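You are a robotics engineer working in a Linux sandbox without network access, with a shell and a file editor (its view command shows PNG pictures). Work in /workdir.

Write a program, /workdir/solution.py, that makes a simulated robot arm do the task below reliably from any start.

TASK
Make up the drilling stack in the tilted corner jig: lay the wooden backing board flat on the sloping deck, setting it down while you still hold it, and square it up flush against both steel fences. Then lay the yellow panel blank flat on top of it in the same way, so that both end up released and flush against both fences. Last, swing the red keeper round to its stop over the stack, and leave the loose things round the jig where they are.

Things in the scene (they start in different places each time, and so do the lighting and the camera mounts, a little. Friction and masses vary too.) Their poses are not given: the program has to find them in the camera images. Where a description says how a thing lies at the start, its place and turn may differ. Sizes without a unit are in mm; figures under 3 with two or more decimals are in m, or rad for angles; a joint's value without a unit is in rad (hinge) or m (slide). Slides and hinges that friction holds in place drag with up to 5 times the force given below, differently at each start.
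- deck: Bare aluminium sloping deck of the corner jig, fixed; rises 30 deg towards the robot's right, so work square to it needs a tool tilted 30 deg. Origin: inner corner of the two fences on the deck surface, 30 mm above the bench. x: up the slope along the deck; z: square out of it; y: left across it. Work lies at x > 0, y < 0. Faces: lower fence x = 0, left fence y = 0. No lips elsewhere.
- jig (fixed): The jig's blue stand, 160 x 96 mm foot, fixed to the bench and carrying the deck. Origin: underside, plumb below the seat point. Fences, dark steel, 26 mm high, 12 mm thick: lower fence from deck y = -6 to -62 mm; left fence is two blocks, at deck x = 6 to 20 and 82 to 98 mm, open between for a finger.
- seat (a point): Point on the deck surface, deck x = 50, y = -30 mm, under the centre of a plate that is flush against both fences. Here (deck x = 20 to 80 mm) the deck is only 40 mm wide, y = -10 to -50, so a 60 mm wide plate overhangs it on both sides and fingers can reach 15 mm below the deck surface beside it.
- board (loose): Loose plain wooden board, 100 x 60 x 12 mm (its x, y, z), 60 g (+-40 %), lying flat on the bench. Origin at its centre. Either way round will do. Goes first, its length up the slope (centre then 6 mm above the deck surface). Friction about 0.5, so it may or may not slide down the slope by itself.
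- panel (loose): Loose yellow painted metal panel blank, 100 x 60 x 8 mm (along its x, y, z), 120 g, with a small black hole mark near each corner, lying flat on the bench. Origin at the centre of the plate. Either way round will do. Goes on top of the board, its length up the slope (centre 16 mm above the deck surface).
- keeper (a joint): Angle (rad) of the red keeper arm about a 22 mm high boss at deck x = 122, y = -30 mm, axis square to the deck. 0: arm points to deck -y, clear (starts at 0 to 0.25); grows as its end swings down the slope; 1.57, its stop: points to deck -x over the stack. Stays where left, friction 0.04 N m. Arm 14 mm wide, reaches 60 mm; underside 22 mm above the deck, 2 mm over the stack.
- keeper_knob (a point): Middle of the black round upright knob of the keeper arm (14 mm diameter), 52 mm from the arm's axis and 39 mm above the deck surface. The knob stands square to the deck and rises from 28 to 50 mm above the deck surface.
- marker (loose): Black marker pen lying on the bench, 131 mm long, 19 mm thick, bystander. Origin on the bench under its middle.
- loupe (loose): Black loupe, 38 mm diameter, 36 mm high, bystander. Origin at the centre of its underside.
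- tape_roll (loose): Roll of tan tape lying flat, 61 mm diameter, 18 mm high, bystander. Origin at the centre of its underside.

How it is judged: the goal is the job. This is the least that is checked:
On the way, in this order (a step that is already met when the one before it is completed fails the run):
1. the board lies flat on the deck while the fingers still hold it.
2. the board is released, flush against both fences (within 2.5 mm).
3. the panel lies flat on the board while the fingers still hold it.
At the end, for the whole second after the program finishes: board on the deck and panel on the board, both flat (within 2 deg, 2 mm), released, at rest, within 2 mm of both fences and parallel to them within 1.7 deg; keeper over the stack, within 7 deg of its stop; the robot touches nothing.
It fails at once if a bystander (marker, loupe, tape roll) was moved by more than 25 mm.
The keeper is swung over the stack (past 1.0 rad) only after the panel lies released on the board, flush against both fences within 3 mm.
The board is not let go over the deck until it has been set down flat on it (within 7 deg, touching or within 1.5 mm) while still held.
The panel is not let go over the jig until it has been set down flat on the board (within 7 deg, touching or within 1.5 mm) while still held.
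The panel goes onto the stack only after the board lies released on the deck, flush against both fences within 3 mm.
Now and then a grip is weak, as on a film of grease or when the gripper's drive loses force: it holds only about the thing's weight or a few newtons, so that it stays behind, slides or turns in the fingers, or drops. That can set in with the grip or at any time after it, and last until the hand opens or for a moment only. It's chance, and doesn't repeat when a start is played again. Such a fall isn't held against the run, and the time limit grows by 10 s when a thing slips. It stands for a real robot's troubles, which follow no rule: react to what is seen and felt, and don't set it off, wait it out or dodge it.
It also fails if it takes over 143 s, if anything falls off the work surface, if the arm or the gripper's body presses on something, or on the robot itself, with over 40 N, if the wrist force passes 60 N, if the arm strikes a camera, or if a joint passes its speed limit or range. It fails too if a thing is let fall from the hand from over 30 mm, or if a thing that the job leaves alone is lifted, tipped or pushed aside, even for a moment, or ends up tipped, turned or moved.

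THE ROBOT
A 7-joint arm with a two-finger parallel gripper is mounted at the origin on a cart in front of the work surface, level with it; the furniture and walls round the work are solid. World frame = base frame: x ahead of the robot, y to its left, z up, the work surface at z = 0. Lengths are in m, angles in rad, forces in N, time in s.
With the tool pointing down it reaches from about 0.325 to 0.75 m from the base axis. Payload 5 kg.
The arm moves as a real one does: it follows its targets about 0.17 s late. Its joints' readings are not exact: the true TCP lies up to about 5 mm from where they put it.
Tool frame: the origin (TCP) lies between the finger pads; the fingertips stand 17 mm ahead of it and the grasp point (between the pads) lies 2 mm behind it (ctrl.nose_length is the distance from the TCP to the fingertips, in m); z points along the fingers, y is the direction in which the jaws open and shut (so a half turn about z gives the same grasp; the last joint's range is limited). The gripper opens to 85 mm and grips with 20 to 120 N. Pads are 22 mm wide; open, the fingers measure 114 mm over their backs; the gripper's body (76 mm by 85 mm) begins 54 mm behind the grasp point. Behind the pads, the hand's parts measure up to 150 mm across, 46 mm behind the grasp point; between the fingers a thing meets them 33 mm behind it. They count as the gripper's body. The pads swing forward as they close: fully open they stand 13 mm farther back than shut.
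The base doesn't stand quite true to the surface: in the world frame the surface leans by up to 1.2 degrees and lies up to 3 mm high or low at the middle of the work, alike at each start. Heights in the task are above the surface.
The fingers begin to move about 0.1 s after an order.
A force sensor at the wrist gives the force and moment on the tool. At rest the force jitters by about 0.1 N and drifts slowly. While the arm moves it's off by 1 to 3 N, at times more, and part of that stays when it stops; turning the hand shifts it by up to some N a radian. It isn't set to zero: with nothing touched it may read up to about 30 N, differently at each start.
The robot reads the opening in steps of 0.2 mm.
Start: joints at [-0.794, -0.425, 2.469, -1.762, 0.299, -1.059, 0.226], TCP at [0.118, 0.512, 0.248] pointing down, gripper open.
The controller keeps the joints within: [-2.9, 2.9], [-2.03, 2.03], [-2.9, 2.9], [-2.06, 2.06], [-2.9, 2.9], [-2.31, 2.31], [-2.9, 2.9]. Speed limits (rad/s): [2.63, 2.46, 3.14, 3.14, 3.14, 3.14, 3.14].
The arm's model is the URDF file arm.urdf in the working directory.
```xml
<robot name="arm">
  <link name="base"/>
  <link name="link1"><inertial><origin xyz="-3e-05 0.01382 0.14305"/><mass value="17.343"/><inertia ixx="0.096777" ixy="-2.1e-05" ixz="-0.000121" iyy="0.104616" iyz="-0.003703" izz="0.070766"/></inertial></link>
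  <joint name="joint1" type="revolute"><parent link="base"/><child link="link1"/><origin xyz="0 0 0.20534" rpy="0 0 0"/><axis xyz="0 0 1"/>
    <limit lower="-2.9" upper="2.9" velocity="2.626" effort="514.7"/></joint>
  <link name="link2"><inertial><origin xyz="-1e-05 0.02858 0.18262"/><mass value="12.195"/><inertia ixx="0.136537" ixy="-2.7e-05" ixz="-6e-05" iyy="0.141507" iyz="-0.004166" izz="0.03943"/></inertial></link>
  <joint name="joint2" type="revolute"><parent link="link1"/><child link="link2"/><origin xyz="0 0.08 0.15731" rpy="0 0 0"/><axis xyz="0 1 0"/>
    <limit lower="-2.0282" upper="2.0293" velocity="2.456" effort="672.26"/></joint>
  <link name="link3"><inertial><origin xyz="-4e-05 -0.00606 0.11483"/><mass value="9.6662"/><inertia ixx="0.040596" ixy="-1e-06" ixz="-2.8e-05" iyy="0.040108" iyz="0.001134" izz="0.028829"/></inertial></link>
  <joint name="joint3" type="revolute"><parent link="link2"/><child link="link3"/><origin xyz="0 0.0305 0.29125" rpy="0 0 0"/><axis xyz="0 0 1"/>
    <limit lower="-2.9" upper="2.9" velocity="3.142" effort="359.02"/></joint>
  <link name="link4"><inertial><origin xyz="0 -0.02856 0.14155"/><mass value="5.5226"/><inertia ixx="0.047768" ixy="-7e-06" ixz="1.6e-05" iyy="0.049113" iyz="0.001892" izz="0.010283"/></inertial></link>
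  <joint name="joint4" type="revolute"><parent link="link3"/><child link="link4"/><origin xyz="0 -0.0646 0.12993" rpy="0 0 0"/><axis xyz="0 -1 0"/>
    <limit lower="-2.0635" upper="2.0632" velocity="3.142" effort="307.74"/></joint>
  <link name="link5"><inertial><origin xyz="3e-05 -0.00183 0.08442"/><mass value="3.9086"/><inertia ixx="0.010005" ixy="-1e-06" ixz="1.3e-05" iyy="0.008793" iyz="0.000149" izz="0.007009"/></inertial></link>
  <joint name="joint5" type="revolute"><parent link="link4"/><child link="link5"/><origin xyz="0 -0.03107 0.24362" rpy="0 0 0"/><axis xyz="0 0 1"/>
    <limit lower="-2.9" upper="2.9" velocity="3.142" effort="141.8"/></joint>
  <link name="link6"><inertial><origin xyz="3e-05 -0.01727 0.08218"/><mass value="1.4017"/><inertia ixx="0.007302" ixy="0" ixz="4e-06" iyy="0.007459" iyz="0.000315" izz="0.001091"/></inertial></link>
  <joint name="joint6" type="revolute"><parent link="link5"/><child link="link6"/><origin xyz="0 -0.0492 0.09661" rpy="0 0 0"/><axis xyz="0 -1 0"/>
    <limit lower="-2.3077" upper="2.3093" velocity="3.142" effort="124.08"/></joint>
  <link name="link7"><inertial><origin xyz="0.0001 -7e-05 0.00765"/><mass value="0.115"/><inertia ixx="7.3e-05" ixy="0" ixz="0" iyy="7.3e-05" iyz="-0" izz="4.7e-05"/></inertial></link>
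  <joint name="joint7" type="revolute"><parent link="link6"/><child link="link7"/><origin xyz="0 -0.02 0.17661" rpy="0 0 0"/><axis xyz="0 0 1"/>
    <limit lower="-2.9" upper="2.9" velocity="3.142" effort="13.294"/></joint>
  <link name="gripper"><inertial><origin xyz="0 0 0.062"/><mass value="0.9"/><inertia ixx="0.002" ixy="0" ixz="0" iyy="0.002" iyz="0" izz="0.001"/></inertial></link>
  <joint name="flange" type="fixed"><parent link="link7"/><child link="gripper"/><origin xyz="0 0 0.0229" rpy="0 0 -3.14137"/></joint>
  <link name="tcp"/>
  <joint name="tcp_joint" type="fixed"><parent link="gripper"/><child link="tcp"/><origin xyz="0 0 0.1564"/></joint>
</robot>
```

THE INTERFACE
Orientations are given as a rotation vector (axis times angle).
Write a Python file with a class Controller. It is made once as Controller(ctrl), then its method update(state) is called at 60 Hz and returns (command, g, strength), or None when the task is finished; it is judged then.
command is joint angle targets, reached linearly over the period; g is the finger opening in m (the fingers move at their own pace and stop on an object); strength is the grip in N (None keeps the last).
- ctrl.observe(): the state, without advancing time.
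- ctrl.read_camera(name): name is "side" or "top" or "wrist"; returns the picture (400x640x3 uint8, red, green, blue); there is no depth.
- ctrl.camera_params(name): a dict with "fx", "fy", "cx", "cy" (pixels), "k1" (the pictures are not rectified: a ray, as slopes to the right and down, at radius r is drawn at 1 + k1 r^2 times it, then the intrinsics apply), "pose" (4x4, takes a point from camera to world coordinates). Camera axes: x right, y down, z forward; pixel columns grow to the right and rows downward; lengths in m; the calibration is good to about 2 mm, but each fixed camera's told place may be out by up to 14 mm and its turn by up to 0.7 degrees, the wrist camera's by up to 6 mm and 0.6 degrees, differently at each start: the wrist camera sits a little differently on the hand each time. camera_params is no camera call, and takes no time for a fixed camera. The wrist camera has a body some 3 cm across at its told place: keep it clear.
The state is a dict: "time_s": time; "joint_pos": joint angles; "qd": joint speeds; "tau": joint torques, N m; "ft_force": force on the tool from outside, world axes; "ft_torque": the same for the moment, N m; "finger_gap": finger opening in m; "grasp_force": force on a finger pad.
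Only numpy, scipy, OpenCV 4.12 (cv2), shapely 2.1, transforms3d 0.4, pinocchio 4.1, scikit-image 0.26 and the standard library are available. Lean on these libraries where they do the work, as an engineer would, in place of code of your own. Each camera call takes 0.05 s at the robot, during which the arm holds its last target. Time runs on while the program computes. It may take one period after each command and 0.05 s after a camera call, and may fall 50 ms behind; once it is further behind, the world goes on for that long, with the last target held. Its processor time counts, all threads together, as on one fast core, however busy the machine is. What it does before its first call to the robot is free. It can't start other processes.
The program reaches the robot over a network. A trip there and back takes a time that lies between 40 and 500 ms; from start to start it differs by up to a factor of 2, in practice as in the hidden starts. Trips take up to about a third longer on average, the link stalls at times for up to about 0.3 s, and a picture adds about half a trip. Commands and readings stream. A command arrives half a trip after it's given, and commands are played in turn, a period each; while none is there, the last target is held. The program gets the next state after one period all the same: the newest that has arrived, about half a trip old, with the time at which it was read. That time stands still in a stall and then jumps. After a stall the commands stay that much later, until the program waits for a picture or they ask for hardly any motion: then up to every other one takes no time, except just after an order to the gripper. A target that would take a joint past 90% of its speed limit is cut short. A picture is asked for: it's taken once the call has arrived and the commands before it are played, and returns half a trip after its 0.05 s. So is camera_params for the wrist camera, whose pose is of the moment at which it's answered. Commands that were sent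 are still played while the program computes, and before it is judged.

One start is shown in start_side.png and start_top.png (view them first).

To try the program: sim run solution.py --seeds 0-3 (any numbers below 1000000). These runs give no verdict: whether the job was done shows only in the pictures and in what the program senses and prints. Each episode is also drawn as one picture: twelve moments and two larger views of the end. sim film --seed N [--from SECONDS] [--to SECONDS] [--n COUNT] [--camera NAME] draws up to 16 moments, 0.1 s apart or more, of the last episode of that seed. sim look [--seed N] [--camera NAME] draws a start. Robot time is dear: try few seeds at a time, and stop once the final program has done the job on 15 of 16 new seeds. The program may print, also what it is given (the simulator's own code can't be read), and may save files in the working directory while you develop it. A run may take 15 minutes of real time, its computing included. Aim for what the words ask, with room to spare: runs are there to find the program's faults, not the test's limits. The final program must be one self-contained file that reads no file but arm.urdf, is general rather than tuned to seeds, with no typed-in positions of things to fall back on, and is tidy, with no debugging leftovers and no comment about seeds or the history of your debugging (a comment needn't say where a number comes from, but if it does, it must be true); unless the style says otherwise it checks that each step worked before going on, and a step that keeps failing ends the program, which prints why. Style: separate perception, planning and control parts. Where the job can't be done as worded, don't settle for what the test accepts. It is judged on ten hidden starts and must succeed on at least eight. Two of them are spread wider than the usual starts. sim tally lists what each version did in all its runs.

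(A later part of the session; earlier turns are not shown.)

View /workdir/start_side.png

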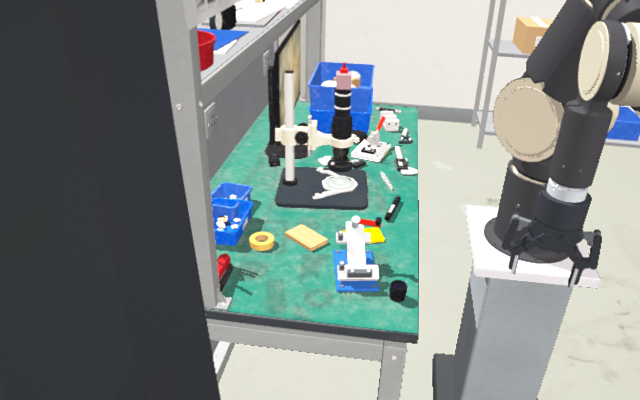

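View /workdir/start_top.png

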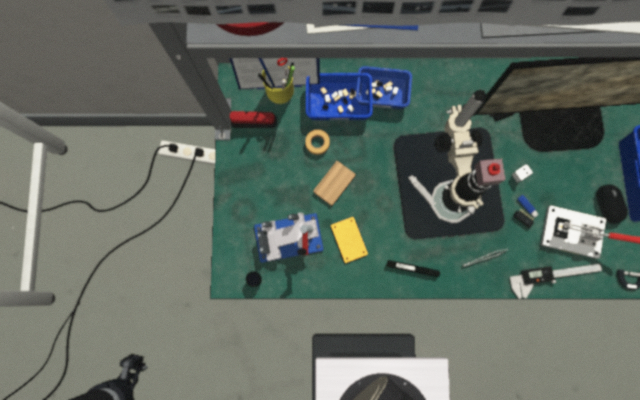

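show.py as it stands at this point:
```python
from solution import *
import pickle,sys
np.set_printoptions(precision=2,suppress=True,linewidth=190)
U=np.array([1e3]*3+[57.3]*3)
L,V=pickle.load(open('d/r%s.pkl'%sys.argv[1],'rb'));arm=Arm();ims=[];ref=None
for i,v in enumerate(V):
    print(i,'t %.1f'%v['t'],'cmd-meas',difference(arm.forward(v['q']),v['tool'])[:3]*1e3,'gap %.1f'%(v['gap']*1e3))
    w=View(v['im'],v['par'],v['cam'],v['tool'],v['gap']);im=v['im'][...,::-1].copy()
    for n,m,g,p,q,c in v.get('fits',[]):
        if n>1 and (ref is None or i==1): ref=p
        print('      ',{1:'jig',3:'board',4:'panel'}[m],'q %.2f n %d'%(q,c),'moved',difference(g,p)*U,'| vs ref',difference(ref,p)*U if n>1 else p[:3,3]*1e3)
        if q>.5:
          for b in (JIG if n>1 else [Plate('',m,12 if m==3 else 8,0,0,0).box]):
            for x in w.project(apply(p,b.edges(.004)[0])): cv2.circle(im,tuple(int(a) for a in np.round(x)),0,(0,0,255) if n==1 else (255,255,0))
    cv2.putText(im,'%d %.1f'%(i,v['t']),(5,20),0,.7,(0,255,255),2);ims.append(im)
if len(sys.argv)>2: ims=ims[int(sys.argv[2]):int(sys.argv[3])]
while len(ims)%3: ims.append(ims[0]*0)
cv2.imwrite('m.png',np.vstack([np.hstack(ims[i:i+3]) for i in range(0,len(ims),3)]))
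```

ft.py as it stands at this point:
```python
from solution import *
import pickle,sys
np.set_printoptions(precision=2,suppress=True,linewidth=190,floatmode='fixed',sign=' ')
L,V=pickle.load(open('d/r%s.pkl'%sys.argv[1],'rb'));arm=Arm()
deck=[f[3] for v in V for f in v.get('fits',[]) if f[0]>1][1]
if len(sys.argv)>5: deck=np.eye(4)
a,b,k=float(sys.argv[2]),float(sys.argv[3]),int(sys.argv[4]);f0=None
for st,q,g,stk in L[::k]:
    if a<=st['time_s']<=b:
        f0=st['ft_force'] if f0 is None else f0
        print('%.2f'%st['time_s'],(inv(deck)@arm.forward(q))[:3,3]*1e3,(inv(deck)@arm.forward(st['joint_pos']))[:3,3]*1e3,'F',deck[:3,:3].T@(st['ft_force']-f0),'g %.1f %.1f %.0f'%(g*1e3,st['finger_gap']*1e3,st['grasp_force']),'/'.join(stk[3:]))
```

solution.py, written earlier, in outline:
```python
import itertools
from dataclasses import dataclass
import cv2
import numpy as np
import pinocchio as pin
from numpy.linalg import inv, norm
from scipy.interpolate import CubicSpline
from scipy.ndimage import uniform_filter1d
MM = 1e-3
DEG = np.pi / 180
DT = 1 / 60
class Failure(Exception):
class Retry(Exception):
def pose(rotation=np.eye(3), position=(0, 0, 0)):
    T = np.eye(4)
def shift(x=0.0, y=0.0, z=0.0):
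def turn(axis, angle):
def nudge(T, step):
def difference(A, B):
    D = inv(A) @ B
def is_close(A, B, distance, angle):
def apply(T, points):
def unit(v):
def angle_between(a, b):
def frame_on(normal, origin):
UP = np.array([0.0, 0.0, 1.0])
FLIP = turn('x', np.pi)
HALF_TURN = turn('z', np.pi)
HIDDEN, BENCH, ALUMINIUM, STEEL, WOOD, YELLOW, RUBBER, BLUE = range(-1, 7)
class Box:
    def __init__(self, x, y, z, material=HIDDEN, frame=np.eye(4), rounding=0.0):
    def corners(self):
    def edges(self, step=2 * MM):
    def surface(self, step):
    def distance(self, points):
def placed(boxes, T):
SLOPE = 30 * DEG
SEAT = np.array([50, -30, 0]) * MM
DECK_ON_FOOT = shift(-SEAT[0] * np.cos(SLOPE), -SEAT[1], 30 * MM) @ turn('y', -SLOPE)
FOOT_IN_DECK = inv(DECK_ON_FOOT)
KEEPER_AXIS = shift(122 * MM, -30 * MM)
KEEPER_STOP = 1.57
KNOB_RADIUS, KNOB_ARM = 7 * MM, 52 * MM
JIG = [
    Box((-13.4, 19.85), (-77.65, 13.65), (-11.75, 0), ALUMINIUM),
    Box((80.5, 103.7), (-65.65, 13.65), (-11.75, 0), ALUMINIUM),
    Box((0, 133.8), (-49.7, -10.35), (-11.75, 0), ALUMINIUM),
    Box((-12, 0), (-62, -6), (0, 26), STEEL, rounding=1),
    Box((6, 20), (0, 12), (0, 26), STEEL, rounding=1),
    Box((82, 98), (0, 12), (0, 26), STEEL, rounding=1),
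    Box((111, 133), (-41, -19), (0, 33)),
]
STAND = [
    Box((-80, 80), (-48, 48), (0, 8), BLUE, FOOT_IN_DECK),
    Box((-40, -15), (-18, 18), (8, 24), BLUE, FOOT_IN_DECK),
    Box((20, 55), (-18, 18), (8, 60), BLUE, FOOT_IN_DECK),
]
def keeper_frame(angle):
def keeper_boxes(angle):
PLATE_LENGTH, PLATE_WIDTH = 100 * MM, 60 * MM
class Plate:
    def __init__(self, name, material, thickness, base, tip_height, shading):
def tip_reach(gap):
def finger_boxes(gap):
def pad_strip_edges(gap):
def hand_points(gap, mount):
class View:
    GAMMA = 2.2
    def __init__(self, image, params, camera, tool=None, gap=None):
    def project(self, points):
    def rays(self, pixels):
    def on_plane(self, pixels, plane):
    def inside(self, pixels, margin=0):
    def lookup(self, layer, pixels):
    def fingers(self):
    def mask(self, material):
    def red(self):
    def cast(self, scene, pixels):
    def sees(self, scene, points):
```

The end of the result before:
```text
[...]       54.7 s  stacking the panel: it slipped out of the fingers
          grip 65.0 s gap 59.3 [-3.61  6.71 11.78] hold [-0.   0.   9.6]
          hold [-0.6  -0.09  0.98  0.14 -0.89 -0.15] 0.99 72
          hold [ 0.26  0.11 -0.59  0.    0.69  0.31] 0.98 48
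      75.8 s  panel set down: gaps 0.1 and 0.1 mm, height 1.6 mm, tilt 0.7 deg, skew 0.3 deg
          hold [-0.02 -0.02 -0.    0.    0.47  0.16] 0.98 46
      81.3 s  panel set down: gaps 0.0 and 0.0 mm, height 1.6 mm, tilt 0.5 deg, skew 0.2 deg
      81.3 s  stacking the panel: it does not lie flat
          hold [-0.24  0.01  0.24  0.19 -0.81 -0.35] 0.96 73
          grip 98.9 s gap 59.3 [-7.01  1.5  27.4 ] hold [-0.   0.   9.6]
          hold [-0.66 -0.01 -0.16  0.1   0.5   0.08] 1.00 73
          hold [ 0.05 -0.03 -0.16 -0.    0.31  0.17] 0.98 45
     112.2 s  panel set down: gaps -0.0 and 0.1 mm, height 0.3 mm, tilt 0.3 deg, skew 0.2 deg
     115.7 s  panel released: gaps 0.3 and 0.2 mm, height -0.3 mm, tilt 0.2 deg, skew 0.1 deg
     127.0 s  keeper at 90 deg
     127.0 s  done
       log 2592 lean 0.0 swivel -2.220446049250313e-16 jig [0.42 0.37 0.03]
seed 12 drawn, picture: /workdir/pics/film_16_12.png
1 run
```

```bash
cd /workdir; python show.py 2592 0 18 | grep -v "q 0.[0-6]"; python ft.py 2592 70.5 73 6
```

View /workdir/m.png

```text
0 t 5.8 cmd-meas [-0.01  0.05  0.  ] gap 85.0
       jig q 0.97 n 413 moved [ 2.   -4.7   6.93  0.96 -0.46  2.52] | vs ref [ 0.  0. -0.  0. -0.  0.]
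1 t 9.1 cmd-meas [ 0.02 -0.03  0.38] gap 85.0
       jig q 0.97 n 342 moved [-2.61  0.99 -0.3   0.1   0.08 -0.23] | vs ref [ 0.  0.  0. -0.  0.  0.]
2 t 13.5 cmd-meas [-0.07 -0.1   0.06] gap 72.1
       board q 1.00 n 156 moved [-7.95  5.8  -5.75  0.84  0.43  0.56] | vs ref [502.81 127.99   7.82]
       board q 1.00 n 156 moved [-7.95  5.8  -5.74  0.85  0.42  0.56] | vs ref [502.8  128.     7.83]
3 t 20.4 cmd-meas [0.36 0.22 0.09] gap 72.1
       board q 1.00 n 166 moved [ 0.7   0.37  1.76  0.71 -1.21 -0.19] | vs ref [503.58 126.5    6.46]
       board q 0.79 n 156 moved [ -0.62   1.05  -7.06   0.47 -16.73   0.59] | vs ref [503.85 125.66  -1.19]
       board q 1.00 n 166 moved [ -1.8    0.72   3.4    1.34 -15.89  -0.54] | vs ref [503.58 126.5    6.28]
       board q 1.00 n 166 moved [  1.06   0.65  -0.7  -13.82  -2.05   0.68] | vs ref [503.57 126.49   6.5 ]
       board q 1.00 n 166 moved [ 1.48 -0.6   0.28 15.27 -0.46 -0.18] | vs ref [503.59 126.51   6.45]
       board q 1.00 n 166 moved [ -0.43   1.24   0.05 -11.47  -9.29   0.83] | vs ref [503.57 126.49   6.4 ]
       board q 1.00 n 166 moved [ -1.47   1.32   0.72  -5.94 -14.34   0.28] | vs ref [503.57 126.5    6.35]
       board q 1.00 n 166 moved [ 0.14 -0.27 -0.06 13.61 -7.98 -1.05] | vs ref [503.59 126.52   6.36]
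4 t 23.6 cmd-meas [ 0.02 -0.03  0.09] gap 72.1
       board q 1.00 n 156 moved [ 1.72 -0.41  1.41  0.39  1.44  0.02] | vs ref [502.39 127.77   7.9 ]
       board q 1.00 n 156 moved [ 1.72 -0.4   1.41  0.39  1.45  0.02] | vs ref [502.39 127.77   7.9 ]
5 t 31.6 cmd-meas [ 0.05 -0.11  0.57] gap 59.3
       board q 0.99 n 76 moved [-0.21 -0.05  0.16  0.05  0.21 -0.04] | vs ref [383.36 347.91  99.97]
       jig q 1.00 n 210 moved [ 2.95  0.29 -4.7   0.03 -0.09  0.02] | vs ref [ 2.95  0.29 -4.7   0.03 -0.09  0.02]
6 t 40.1 cmd-meas [0.01 0.04 0.05] gap 59.3
       board q 1.00 n 45 moved [-0.   -0.07 -0.13 -0.    0.48  0.22] | vs ref [385.91 328.55  63.46]
7 t 43.8 cmd-meas [-0.09  0.1  -0.23] gap 85.0
       jig q 0.98 n 156 moved [0.01 0.23 0.48 0.33 0.18 0.05] | vs ref [ 2.96  0.52 -4.23  0.37  0.09  0.07]
       board q 0.99 n 148 moved [ 0.32  0.12 -0.44  0.32  0.25  0.03] | vs ref [385.89 327.78  63.25]
       board q 0.99 n 148 moved [ 0.32  0.12 -0.44  0.32  0.25  0.03] | vs ref [385.89 327.78  63.25]
8 t 48.4 cmd-meas [-0.04 -0.07  0.09] gap 72.1
       panel q 1.00 n 156 moved [-8.92 -3.56 -4.27  0.49  1.05  0.07] | vs ref [439.9   17.38   7.3 ]
9 t 58.4 cmd-meas [ 0.04  0.03 -0.17] gap 72.1
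       panel q 1.00 n 142 moved [ 1.69 -0.78  2.8   1.53 14.07 -0.61] | vs ref [369.49 332.94  71.17]
       panel q 1.00 n 143 moved [ 2.09 -0.25  0.66 -5.76 14.96 -1.74] | vs ref [369.49 332.94  71.18]
       panel q 1.00 n 142 moved [-1.08 -0.29  0.98  3.39 -0.59  0.04] | vs ref [369.5  332.98  71.24]
       panel q 1.00 n 142 moved [ -1.58   0.67  -0.13 -10.84   0.86  -0.18] | vs ref [369.5  332.99  71.25]
       panel q 1.00 n 142 moved [ 2.29 -1.46 -0.46  8.4  16.93  0.11] | vs ref [369.49 332.93  71.15]
       panel q 1.00 n 142 moved [-0.86 -0.22 -0.25  3.38 -0.58  0.04] | vs ref [369.5  332.99  71.25]
       panel q 1.00 n 143 moved [ 1.33 -0.25 -7.83 -0.5  28.74 -0.51] | vs ref [369.48 332.9   71.11]
       panel q 1.00 n 143 moved [  1.71   1.74  -3.39 -12.12  19.13  -0.26] | vs ref [369.49 332.93  71.17]
10 t 61.6 cmd-meas [-0.03  0.05 -0.26] gap 72.1
       panel q 0.98 n 128 moved [ 0.19 -0.07  1.29  0.72  1.45 -0.12] | vs ref [369.67 333.72  72.22]
       panel q 0.98 n 128 moved [ 0.19 -0.08  1.29  0.72  1.46 -0.12] | vs ref [369.67 333.71  72.22]
11 t 69.4 cmd-meas [ 0.06 -0.14  0.8 ] gap 59.2
       panel q 0.99 n 72 moved [-0.6  -0.09  0.98  0.14 -0.89 -0.15] | vs ref [383.09 342.61  96.2 ]
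       jig q 1.00 n 207 moved [-0.09 -0.17 -0.42 -0.01 -0.09  0.02] | vs ref [ 2.87  0.35 -4.65  0.35  0.    0.09]
12 t 75.8 cmd-meas [0.01 0.13 0.09] gap 59.2
       panel q 0.98 n 48 moved [ 0.26  0.11 -0.59  0.    0.69  0.31] | vs ref [386.56 334.06  73.24]
13 t 81.3 cmd-meas [0.01 0.08 0.07] gap 59.2
       panel q 0.98 n 46 moved [-0.02 -0.02 -0.    0.    0.47  0.16] | vs ref [386.56 334.1   73.28]
14 t 84.2 cmd-meas [-0.09  0.13  0.16] gap 59.2
       panel q 0.96 n 73 moved [-0.24  0.01  0.24  0.19 -0.81 -0.35] | vs ref [386.64 334.29 181.86]
15 t 95.6 cmd-meas [ 0.28  0.05 -0.04] gap 72.1
       panel q 1.00 n 156 moved [ 0.56 -0.17 -0.13 -0.13 -0.05  0.11] | vs ref [439.74  16.82   7.17]
       panel q 1.00 n 156 moved [ 0.56 -0.17 -0.13 -0.13 -0.04  0.11] | vs ref [439.74  16.81   7.18]
16 t 104.0 cmd-meas [ 0.04 -0.11  0.52] gap 59.2
       panel q 1.00 n 73 moved [-0.66 -0.01 -0.16  0.1   0.5   0.08] | vs ref [383.02 342.16  95.07]
       jig q 1.00 n 207 moved [ 0.01 -0.01  0.04 -0.01 -0.03  0.02] | vs ref [ 2.88  0.35 -4.61  0.34 -0.03  0.11]
17 t 112.2 cmd-meas [-0.02  0.03 -0.02] gap 59.2
       panel q 0.98 n 45 moved [ 0.05 -0.03 -0.16 -0.    0.31  0.17] | vs ref [386.47 333.53  72.19]
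18 t 115.7 cmd-meas [-0.08 -0.02 -0.07] gap 85.0
       jig q 0.97 n 136 moved [ 0.06  0.2   0.25 -0.01  0.1  -0.05] | vs ref [ 2.94  0.55 -4.36  0.33  0.07  0.06]
       panel q 0.99 n 144 moved [ 0.3   0.08 -0.13 -0.14  0.2   0.05] | vs ref [386.42 332.95  72.02]
       panel q 0.99 n 144 moved [ 0.3   0.08 -0.13 -0.13  0.2   0.05] | vs ref [386.42 332.95  72.02]
19 t 127.0 cmd-meas [-0.06  0.05 -0.14] gap 85.0
       jig q 0.97 n 135 moved [-0.01 -0.01 -0.01 -0.03 -0.06 -0.01] | vs ref [ 2.93  0.54 -4.36  0.3   0.01  0.04]
70.56 [ 55.02 -30.97  21.36] [ 57.81 -33.11  37.71] F [ 0.00  0.00  0.00] g 45.0 59.2 24 seat/move/play
70.60 [ 54.96 -30.92  21.08] [ 57.84 -32.95  36.30] F [-0.01 -0.35 -0.27] g 45.0 59.2 24 seat/move/play
70.60 [ 54.95 -30.92  21.06] [ 57.84 -32.95  36.30] F [-0.01 -0.35 -0.27] g 45.0 59.2 24 seat/move/play
70.86 [ 54.95 -30.92  21.06] [ 56.67 -32.04  29.73] F [ 0.09  0.34  0.22] g 45.0 59.2 24 seat/settle
70.97 [ 54.95 -30.92  21.06] [ 55.78 -32.07  25.94] F [ 0.15  0.29  0.42] g 45.0 59.2 24 seat/settle
71.07 [ 54.95 -30.92  21.06] [ 55.57 -31.86  23.58] F [-0.47  0.01 -0.09] g 45.0 59.2 24 seat/settle
71.17 [ 54.95 -30.92  21.06] [ 55.28 -31.49  22.36] F [-0.51  0.11  0.03] g 45.0 59.2 24 seat/settle
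71.26 [ 54.95 -30.92  21.06] [ 55.13 -31.22  21.94] F [-0.11 -0.33  2.01] g 45.0 59.2 24 seat/settle
71.38 [ 54.95 -30.92  21.06] [ 55.02 -30.98  21.67] F [ 0.60 -1.39  6.69] g 45.0 59.2 25 seat/settle
71.47 [ 54.95 -30.92  20.97] [ 54.97 -30.91  21.65] F [ 1.18 -1.90  8.67] g 45.0 59.2 25 seat/_t/touch
71.58 [ 54.87 -30.92  22.00] [ 54.97 -30.91  21.64] F [ 1.41 -2.13  9.56] g 45.0 59.2 25 seat/_t/touch
71.66 [ 54.37 -30.92  22.00] [ 54.96 -30.91  21.63] F [ 1.53 -2.23  9.64] g 45.0 59.2 25 seat/_t/touch
71.77 [ 54.17 -30.92  22.00] [ 54.96 -30.91  21.63] F [ 1.58 -2.21  9.91] g 45.0 59.2 25 seat/_t/touch
71.84 [ 54.03 -30.92  22.00] [ 54.96 -30.91  21.63] F [ 1.55 -2.16  9.81] g 45.0 59.2 25 seat/_t/touch
71.97 [ 53.89 -30.92  22.00] [ 54.96 -30.91  21.62] F [ 1.69 -2.14 10.40] g 45.0 59.2 25 seat/_t/touch
72.07 [ 53.75 -30.93  22.00] [ 54.96 -30.91  21.62] F [ 1.68 -2.19 10.36] g 45.0 59.2 25 seat/_t/touch
72.17 [ 53.61 -30.93  22.00] [ 54.81 -30.79  21.77] F [ 0.64 -0.43  4.36] g 45.0 59.2 24 seat/_t/touch
72.28 [ 53.47 -30.93  22.00] [ 54.59 -30.64  21.85] F [ 0.36 -0.33  3.24] g 45.0 59.2 24 seat/_t/touch
72.38 [ 53.33 -30.93  22.00] [ 54.44 -30.61  21.68] F [ 1.49 -0.93  7.17] g 45.0 59.2 25 seat/_t/touch
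72.47 [ 53.19 -30.93  22.00] [ 54.32 -30.54  21.69] F [ 1.17 -1.10  6.17] g 45.0 59.2 25 seat/_t/touch
72.55 [ 53.05 -30.93  22.00] [ 54.20 -30.47  21.74] F [ 0.86 -0.63  4.21] g 45.0 59.2 24 seat/_t/touch
72.67 [ 52.91 -30.93  22.00] [ 54.09 -30.41  21.81] F [ 0.80 -0.11  2.87] g 45.0 59.2 24 seat/_t/touch
72.77 [ 52.77 -30.93  22.00] [ 53.89 -30.46  21.87] F [ 0.40  0.04  2.75] g 45.0 59.2 24 seat/_t/touch
72.88 [ 52.63 -30.93  22.00] [ 53.63 -30.59  21.91] F [ 0.71  0.04  2.45] g 45.0 59.2 24 seat/_t/touch
72.97 [ 52.49 -30.93  22.00] [ 53.45 -30.66  21.95] F [ 0.62 -0.03  2.36] g 45.0 59.2 24 seat/_t/touch
```

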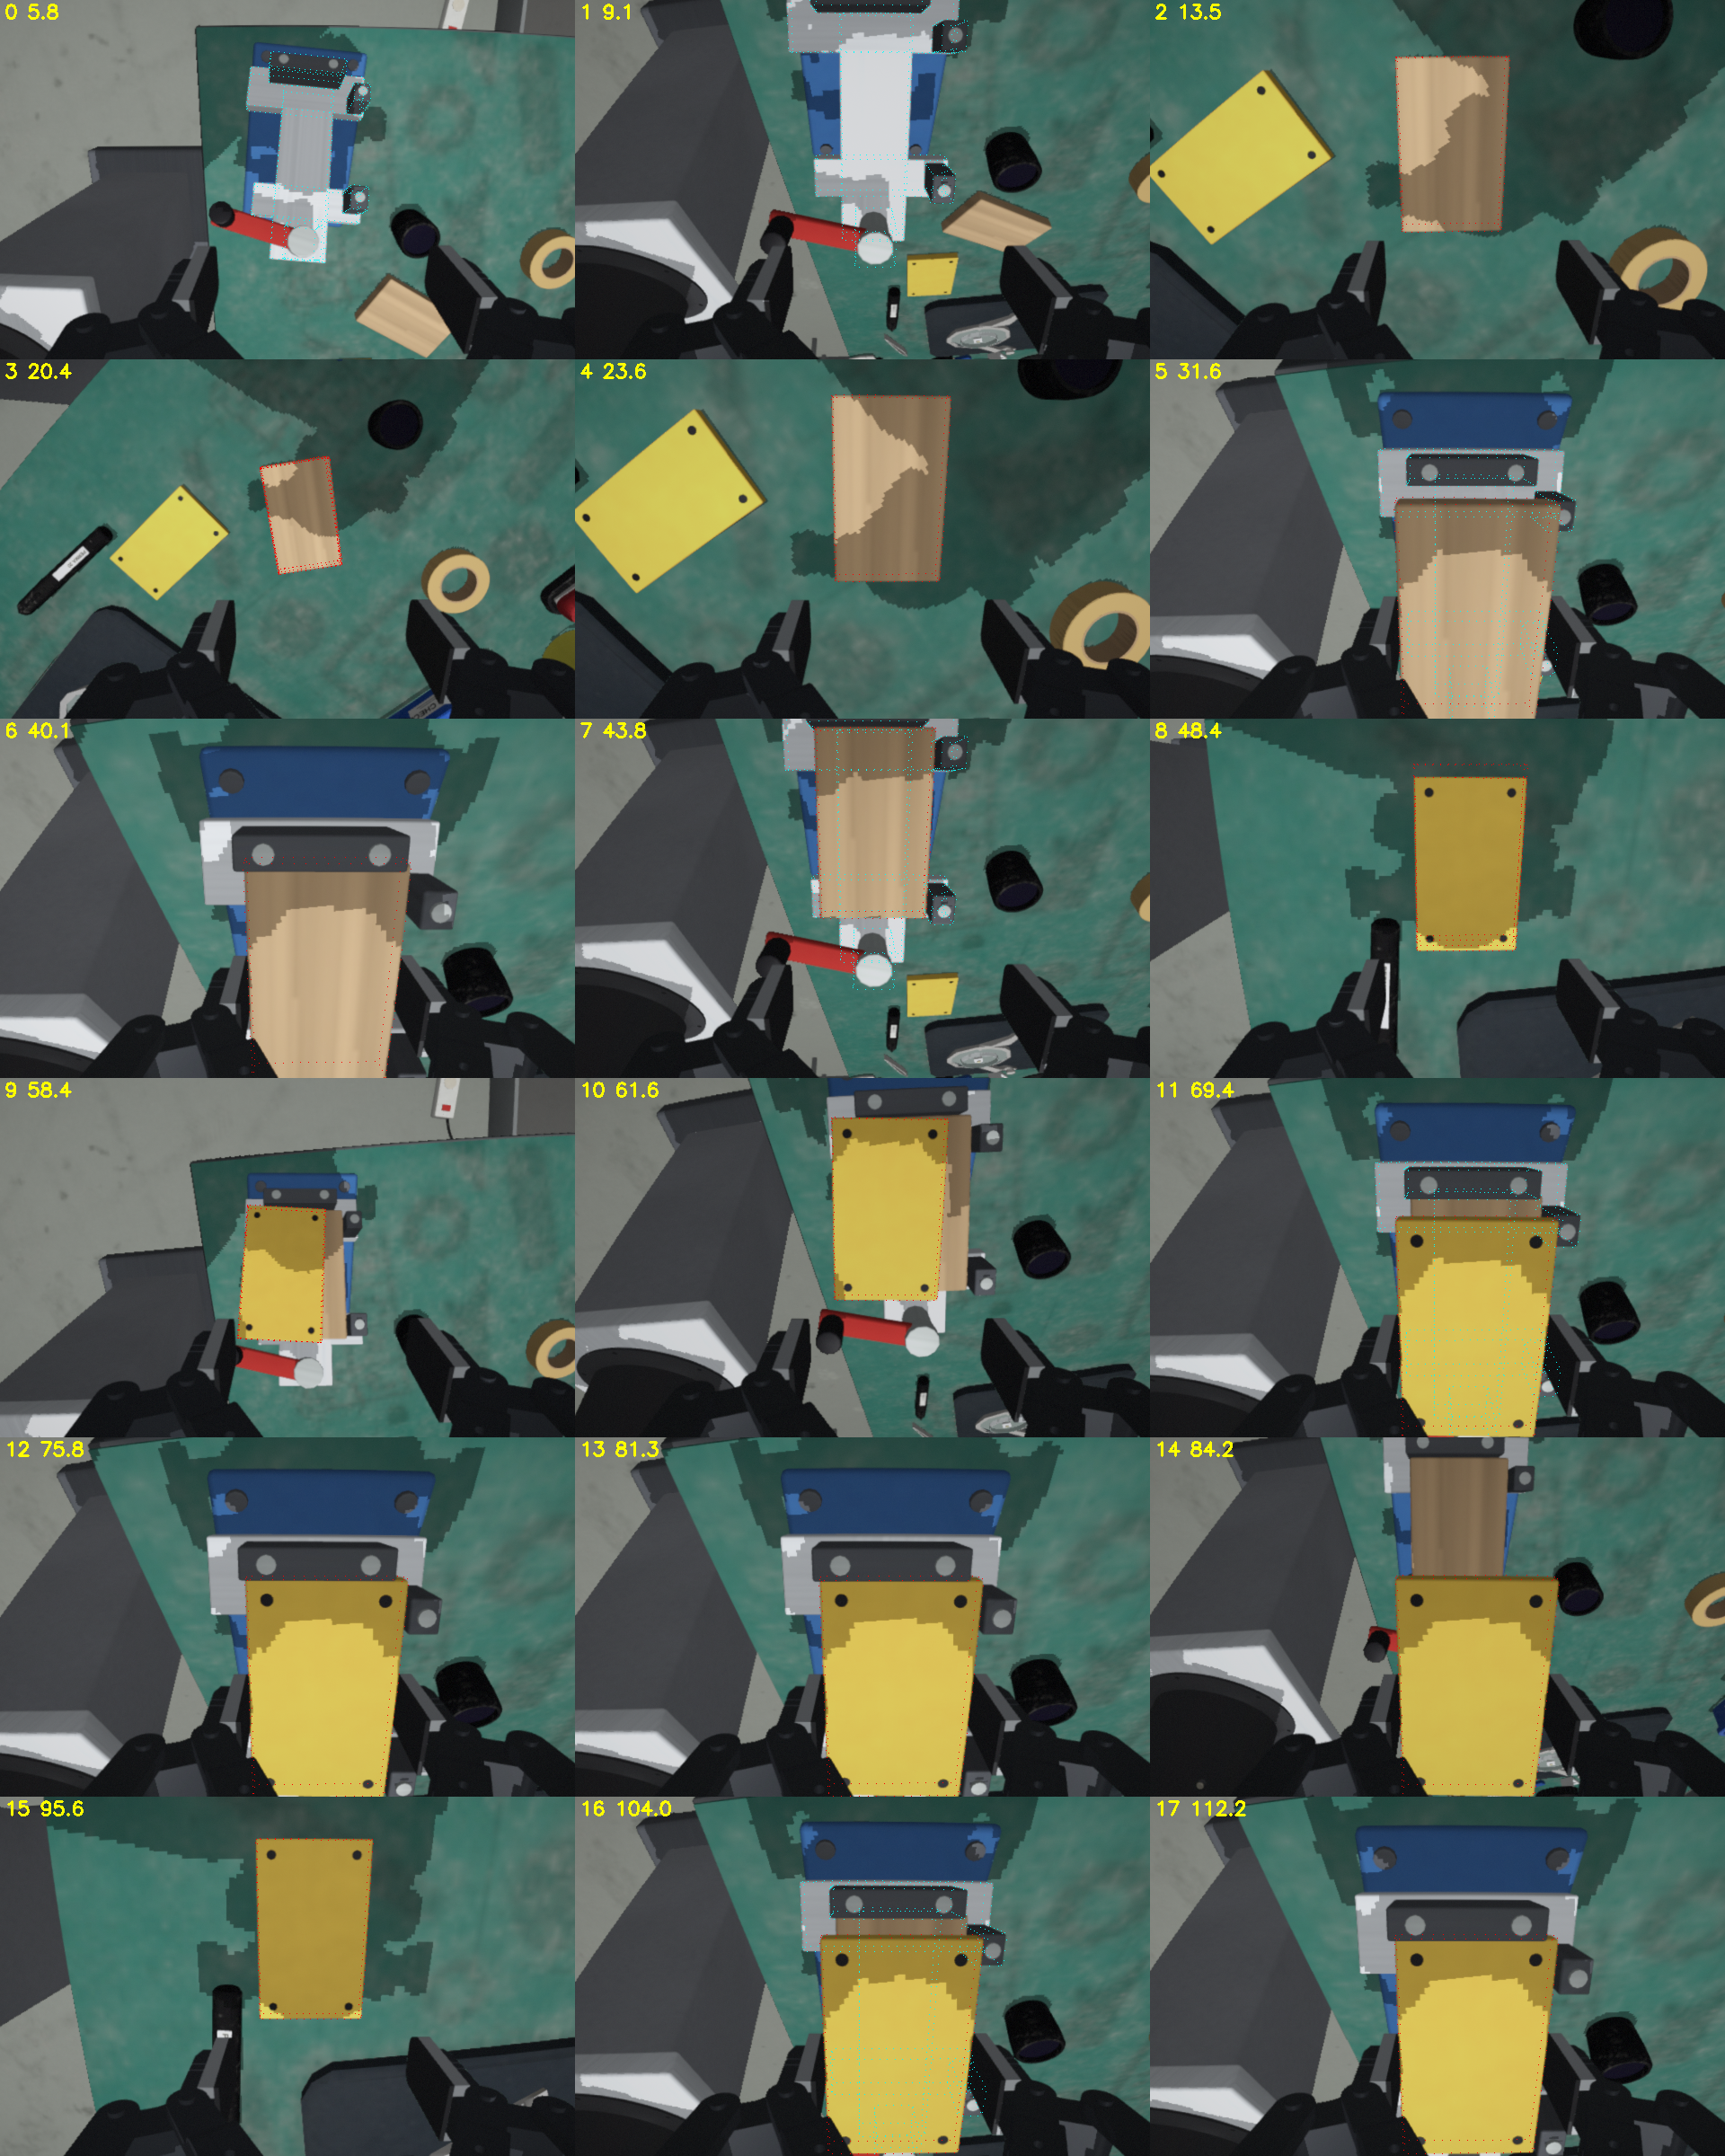

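```bash
cd /workdir; cat > t13.py <<'E'
from solution import *
import pickle
np.set_printoptions(precision=2,suppress=True,linewidth=190)
U=np.array([1e3]*3+[57.3]*3)
L,V=pickle.load(open('d/r2592.pkl','rb'));deck=V[18]['fits'][0][3]
for i in (11,12,13,14,16,17):
    v=V[i];p=v['fits'][0][3];print(i,(inv(deck)@v['tool'])[:3,3]*1e3,(inv(v['tool'])@p)[:3,3]*1e3,(inv(v['tool'])@p)[2,0]*57.3,v['gap'],deck[:3,:3].T@(v['st']['ft_force']-V[11]['st']['ft_force']))
ims=[cv2.resize(V[i]['im'][130:400,190:500,::-1],None,fx=3,fy=3,interpolation=cv2.INTER_CUBIC) for i in (12,17)]
cv2.imwrite('m.png',np.hstack(ims))
E
python t13.py; python ft.py 2592 64 66.3 6
```

View /workdir/m.png

```text
11 [ 54.99 -34.19  49.88] [ 0.6  -0.09  8.62] -0.8921506136098317 0.059168000000000005 [0. 0. 0.]
12 [ 50.35 -30.04  26.51] [0.33 0.02 9.2 ] -0.20358679549896821 0.059168000000000005 [ 4.91 -9.6   5.73]
13 [ 50.23 -30.03  26.57] [0.34 0.   9.21] 0.2707214809559357 0.059168000000000005 [  4.06 -10.1    2.68]
14 [105.09 -29.94 120.18] [0.58 0.01 8.96] -0.5363290198030183 0.059168000000000005 [-0.14 -0.19 -0.03]
16 [ 54.86 -34.29  49.83] [ 0.66 -0.01  9.76] 0.5042661026556944 0.059168000000000005 [-0.05 -0.41  0.24]
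17 [ 50.32 -30.01  26.07] [ 0.61 -0.05  9.92] 0.816543086387955 0.059168000000000005 [ 2.89 -8.75  1.99]
64.06 [ 54.02 -46.06  20.39] [ 54.08 -45.99  21.02] F [ 0.00  0.00  0.00] g 72.0 72.1 0 pick/settle
64.17 [ 54.02 -46.06  20.39] [ 54.02 -46.04  20.52] F [ 0.16  0.25  0.08] g 72.0 72.1 0 pick/settle
64.24 [ 54.02 -46.06  20.39] [ 54.00 -46.03  20.46] F [ 0.10  0.26  0.09] g 45.0 72.1 0 pick/_g/grip/set_fingers
64.36 [ 54.02 -46.06  20.39] [ 54.01 -46.03  20.41] F [ 0.02  0.28  0.04] g 45.0 72.1 0 pick/_g/grip/set_fingers
64.45 [ 54.02 -46.06  20.39] [ 54.02 -46.04  20.39] F [ 0.05  0.34  0.07] g 45.0 72.1 0 pick/_g/grip/set_fingers
64.57 [ 54.02 -46.06  20.39] [ 54.04 -46.04  20.38] F [ 0.01  0.27  0.07] g 45.0 72.1 0 pick/_g/grip/set_fingers
64.66 [ 54.02 -46.06  20.39] [ 54.04 -46.04  20.37] F [ 0.09  0.33  0.04] g 45.0 72.1 0 pick/_g/grip/set_fingers
64.77 [ 54.02 -46.06  20.39] [ 54.04 -46.04  20.37] F [-0.03  0.28  0.03] g 45.0 71.4 0 pick/_g/grip/set_fingers
64.83 [ 54.02 -46.06  20.39] [ 54.04 -46.04  20.37] F [-0.02  0.20  0.06] g 45.0 63.8 0 pick/_g/grip/set_fingers
64.95 [ 54.02 -46.06  20.39] [ 54.09 -45.60  20.72] F [ 0.61 -4.04 13.28] g 45.0 59.3 29 pick/_g/grip/set_fingers
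65.08 [ 54.02 -46.05  20.43] [ 54.10 -45.60  20.72] F [ 0.58 -3.98 13.33] g 45.0 59.3 29 bring/travel/move/play
65.17 [ 54.02 -46.01  21.84] [ 54.10 -45.60  20.72] F [ 0.57 -4.06 13.32] g 45.0 59.3 29 bring/travel/move/play
65.26 [ 53.96 -45.81  27.12] [ 54.09 -45.60  20.72] F [ 0.57 -3.97 13.33] g 45.0 59.3 29 bring/travel/move/play
65.37 [ 53.92 -45.49  36.10] [ 54.10 -45.60  20.72] F [ 0.57 -4.03 13.39] g 45.0 59.3 29 bring/travel/move/play
65.47 [ 54.69 -45.26  46.97] [ 54.09 -45.60  20.72] F [ 0.58 -4.00 13.35] g 45.0 59.3 29 bring/travel/move/play
65.58 [ 57.71 -45.13  58.94] [ 54.09 -45.60  20.72] F [ 0.56 -4.01 13.33] g 45.0 59.3 29 bring/travel/move/play
65.67 [ 63.90 -45.04  72.33] [ 54.10 -45.57  20.80] F [-0.08 -2.18  5.96] g 45.0 59.3 27 bring/travel/move/play
65.76 [ 72.91 -45.03  88.16] [ 54.54 -45.41  22.20] F [-0.71  0.15 -1.54] g 45.0 59.2 24 bring/travel/move/play
65.87 [ 82.42 -45.11 104.17] [ 54.82 -45.03  27.65] F [-0.25  0.09 -1.73] g 45.0 59.2 24 bring/travel/move/play
65.97 [ 89.68 -44.95 115.76] [ 54.59 -44.73  37.30] F [-0.76  0.50 -0.86] g 45.0 59.2 24 bring/travel/move/play
66.08 [ 93.87 -44.05 121.44] [ 55.32 -44.98  47.64] F [-0.57  0.11 -1.35] g 45.0 59.2 24 bring/travel/move/play
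66.15 [ 95.96 -42.28 122.55] [ 57.23 -45.28  55.78] F [-1.70  0.16 -1.19] g 45.0 59.2 24 bring/travel/move/play
66.26 [ 97.58 -39.98 121.77] [ 63.17 -45.51  69.32] F [-1.58  0.40 -2.43] g 45.0 59.2 24 bring/travel/move/play
```

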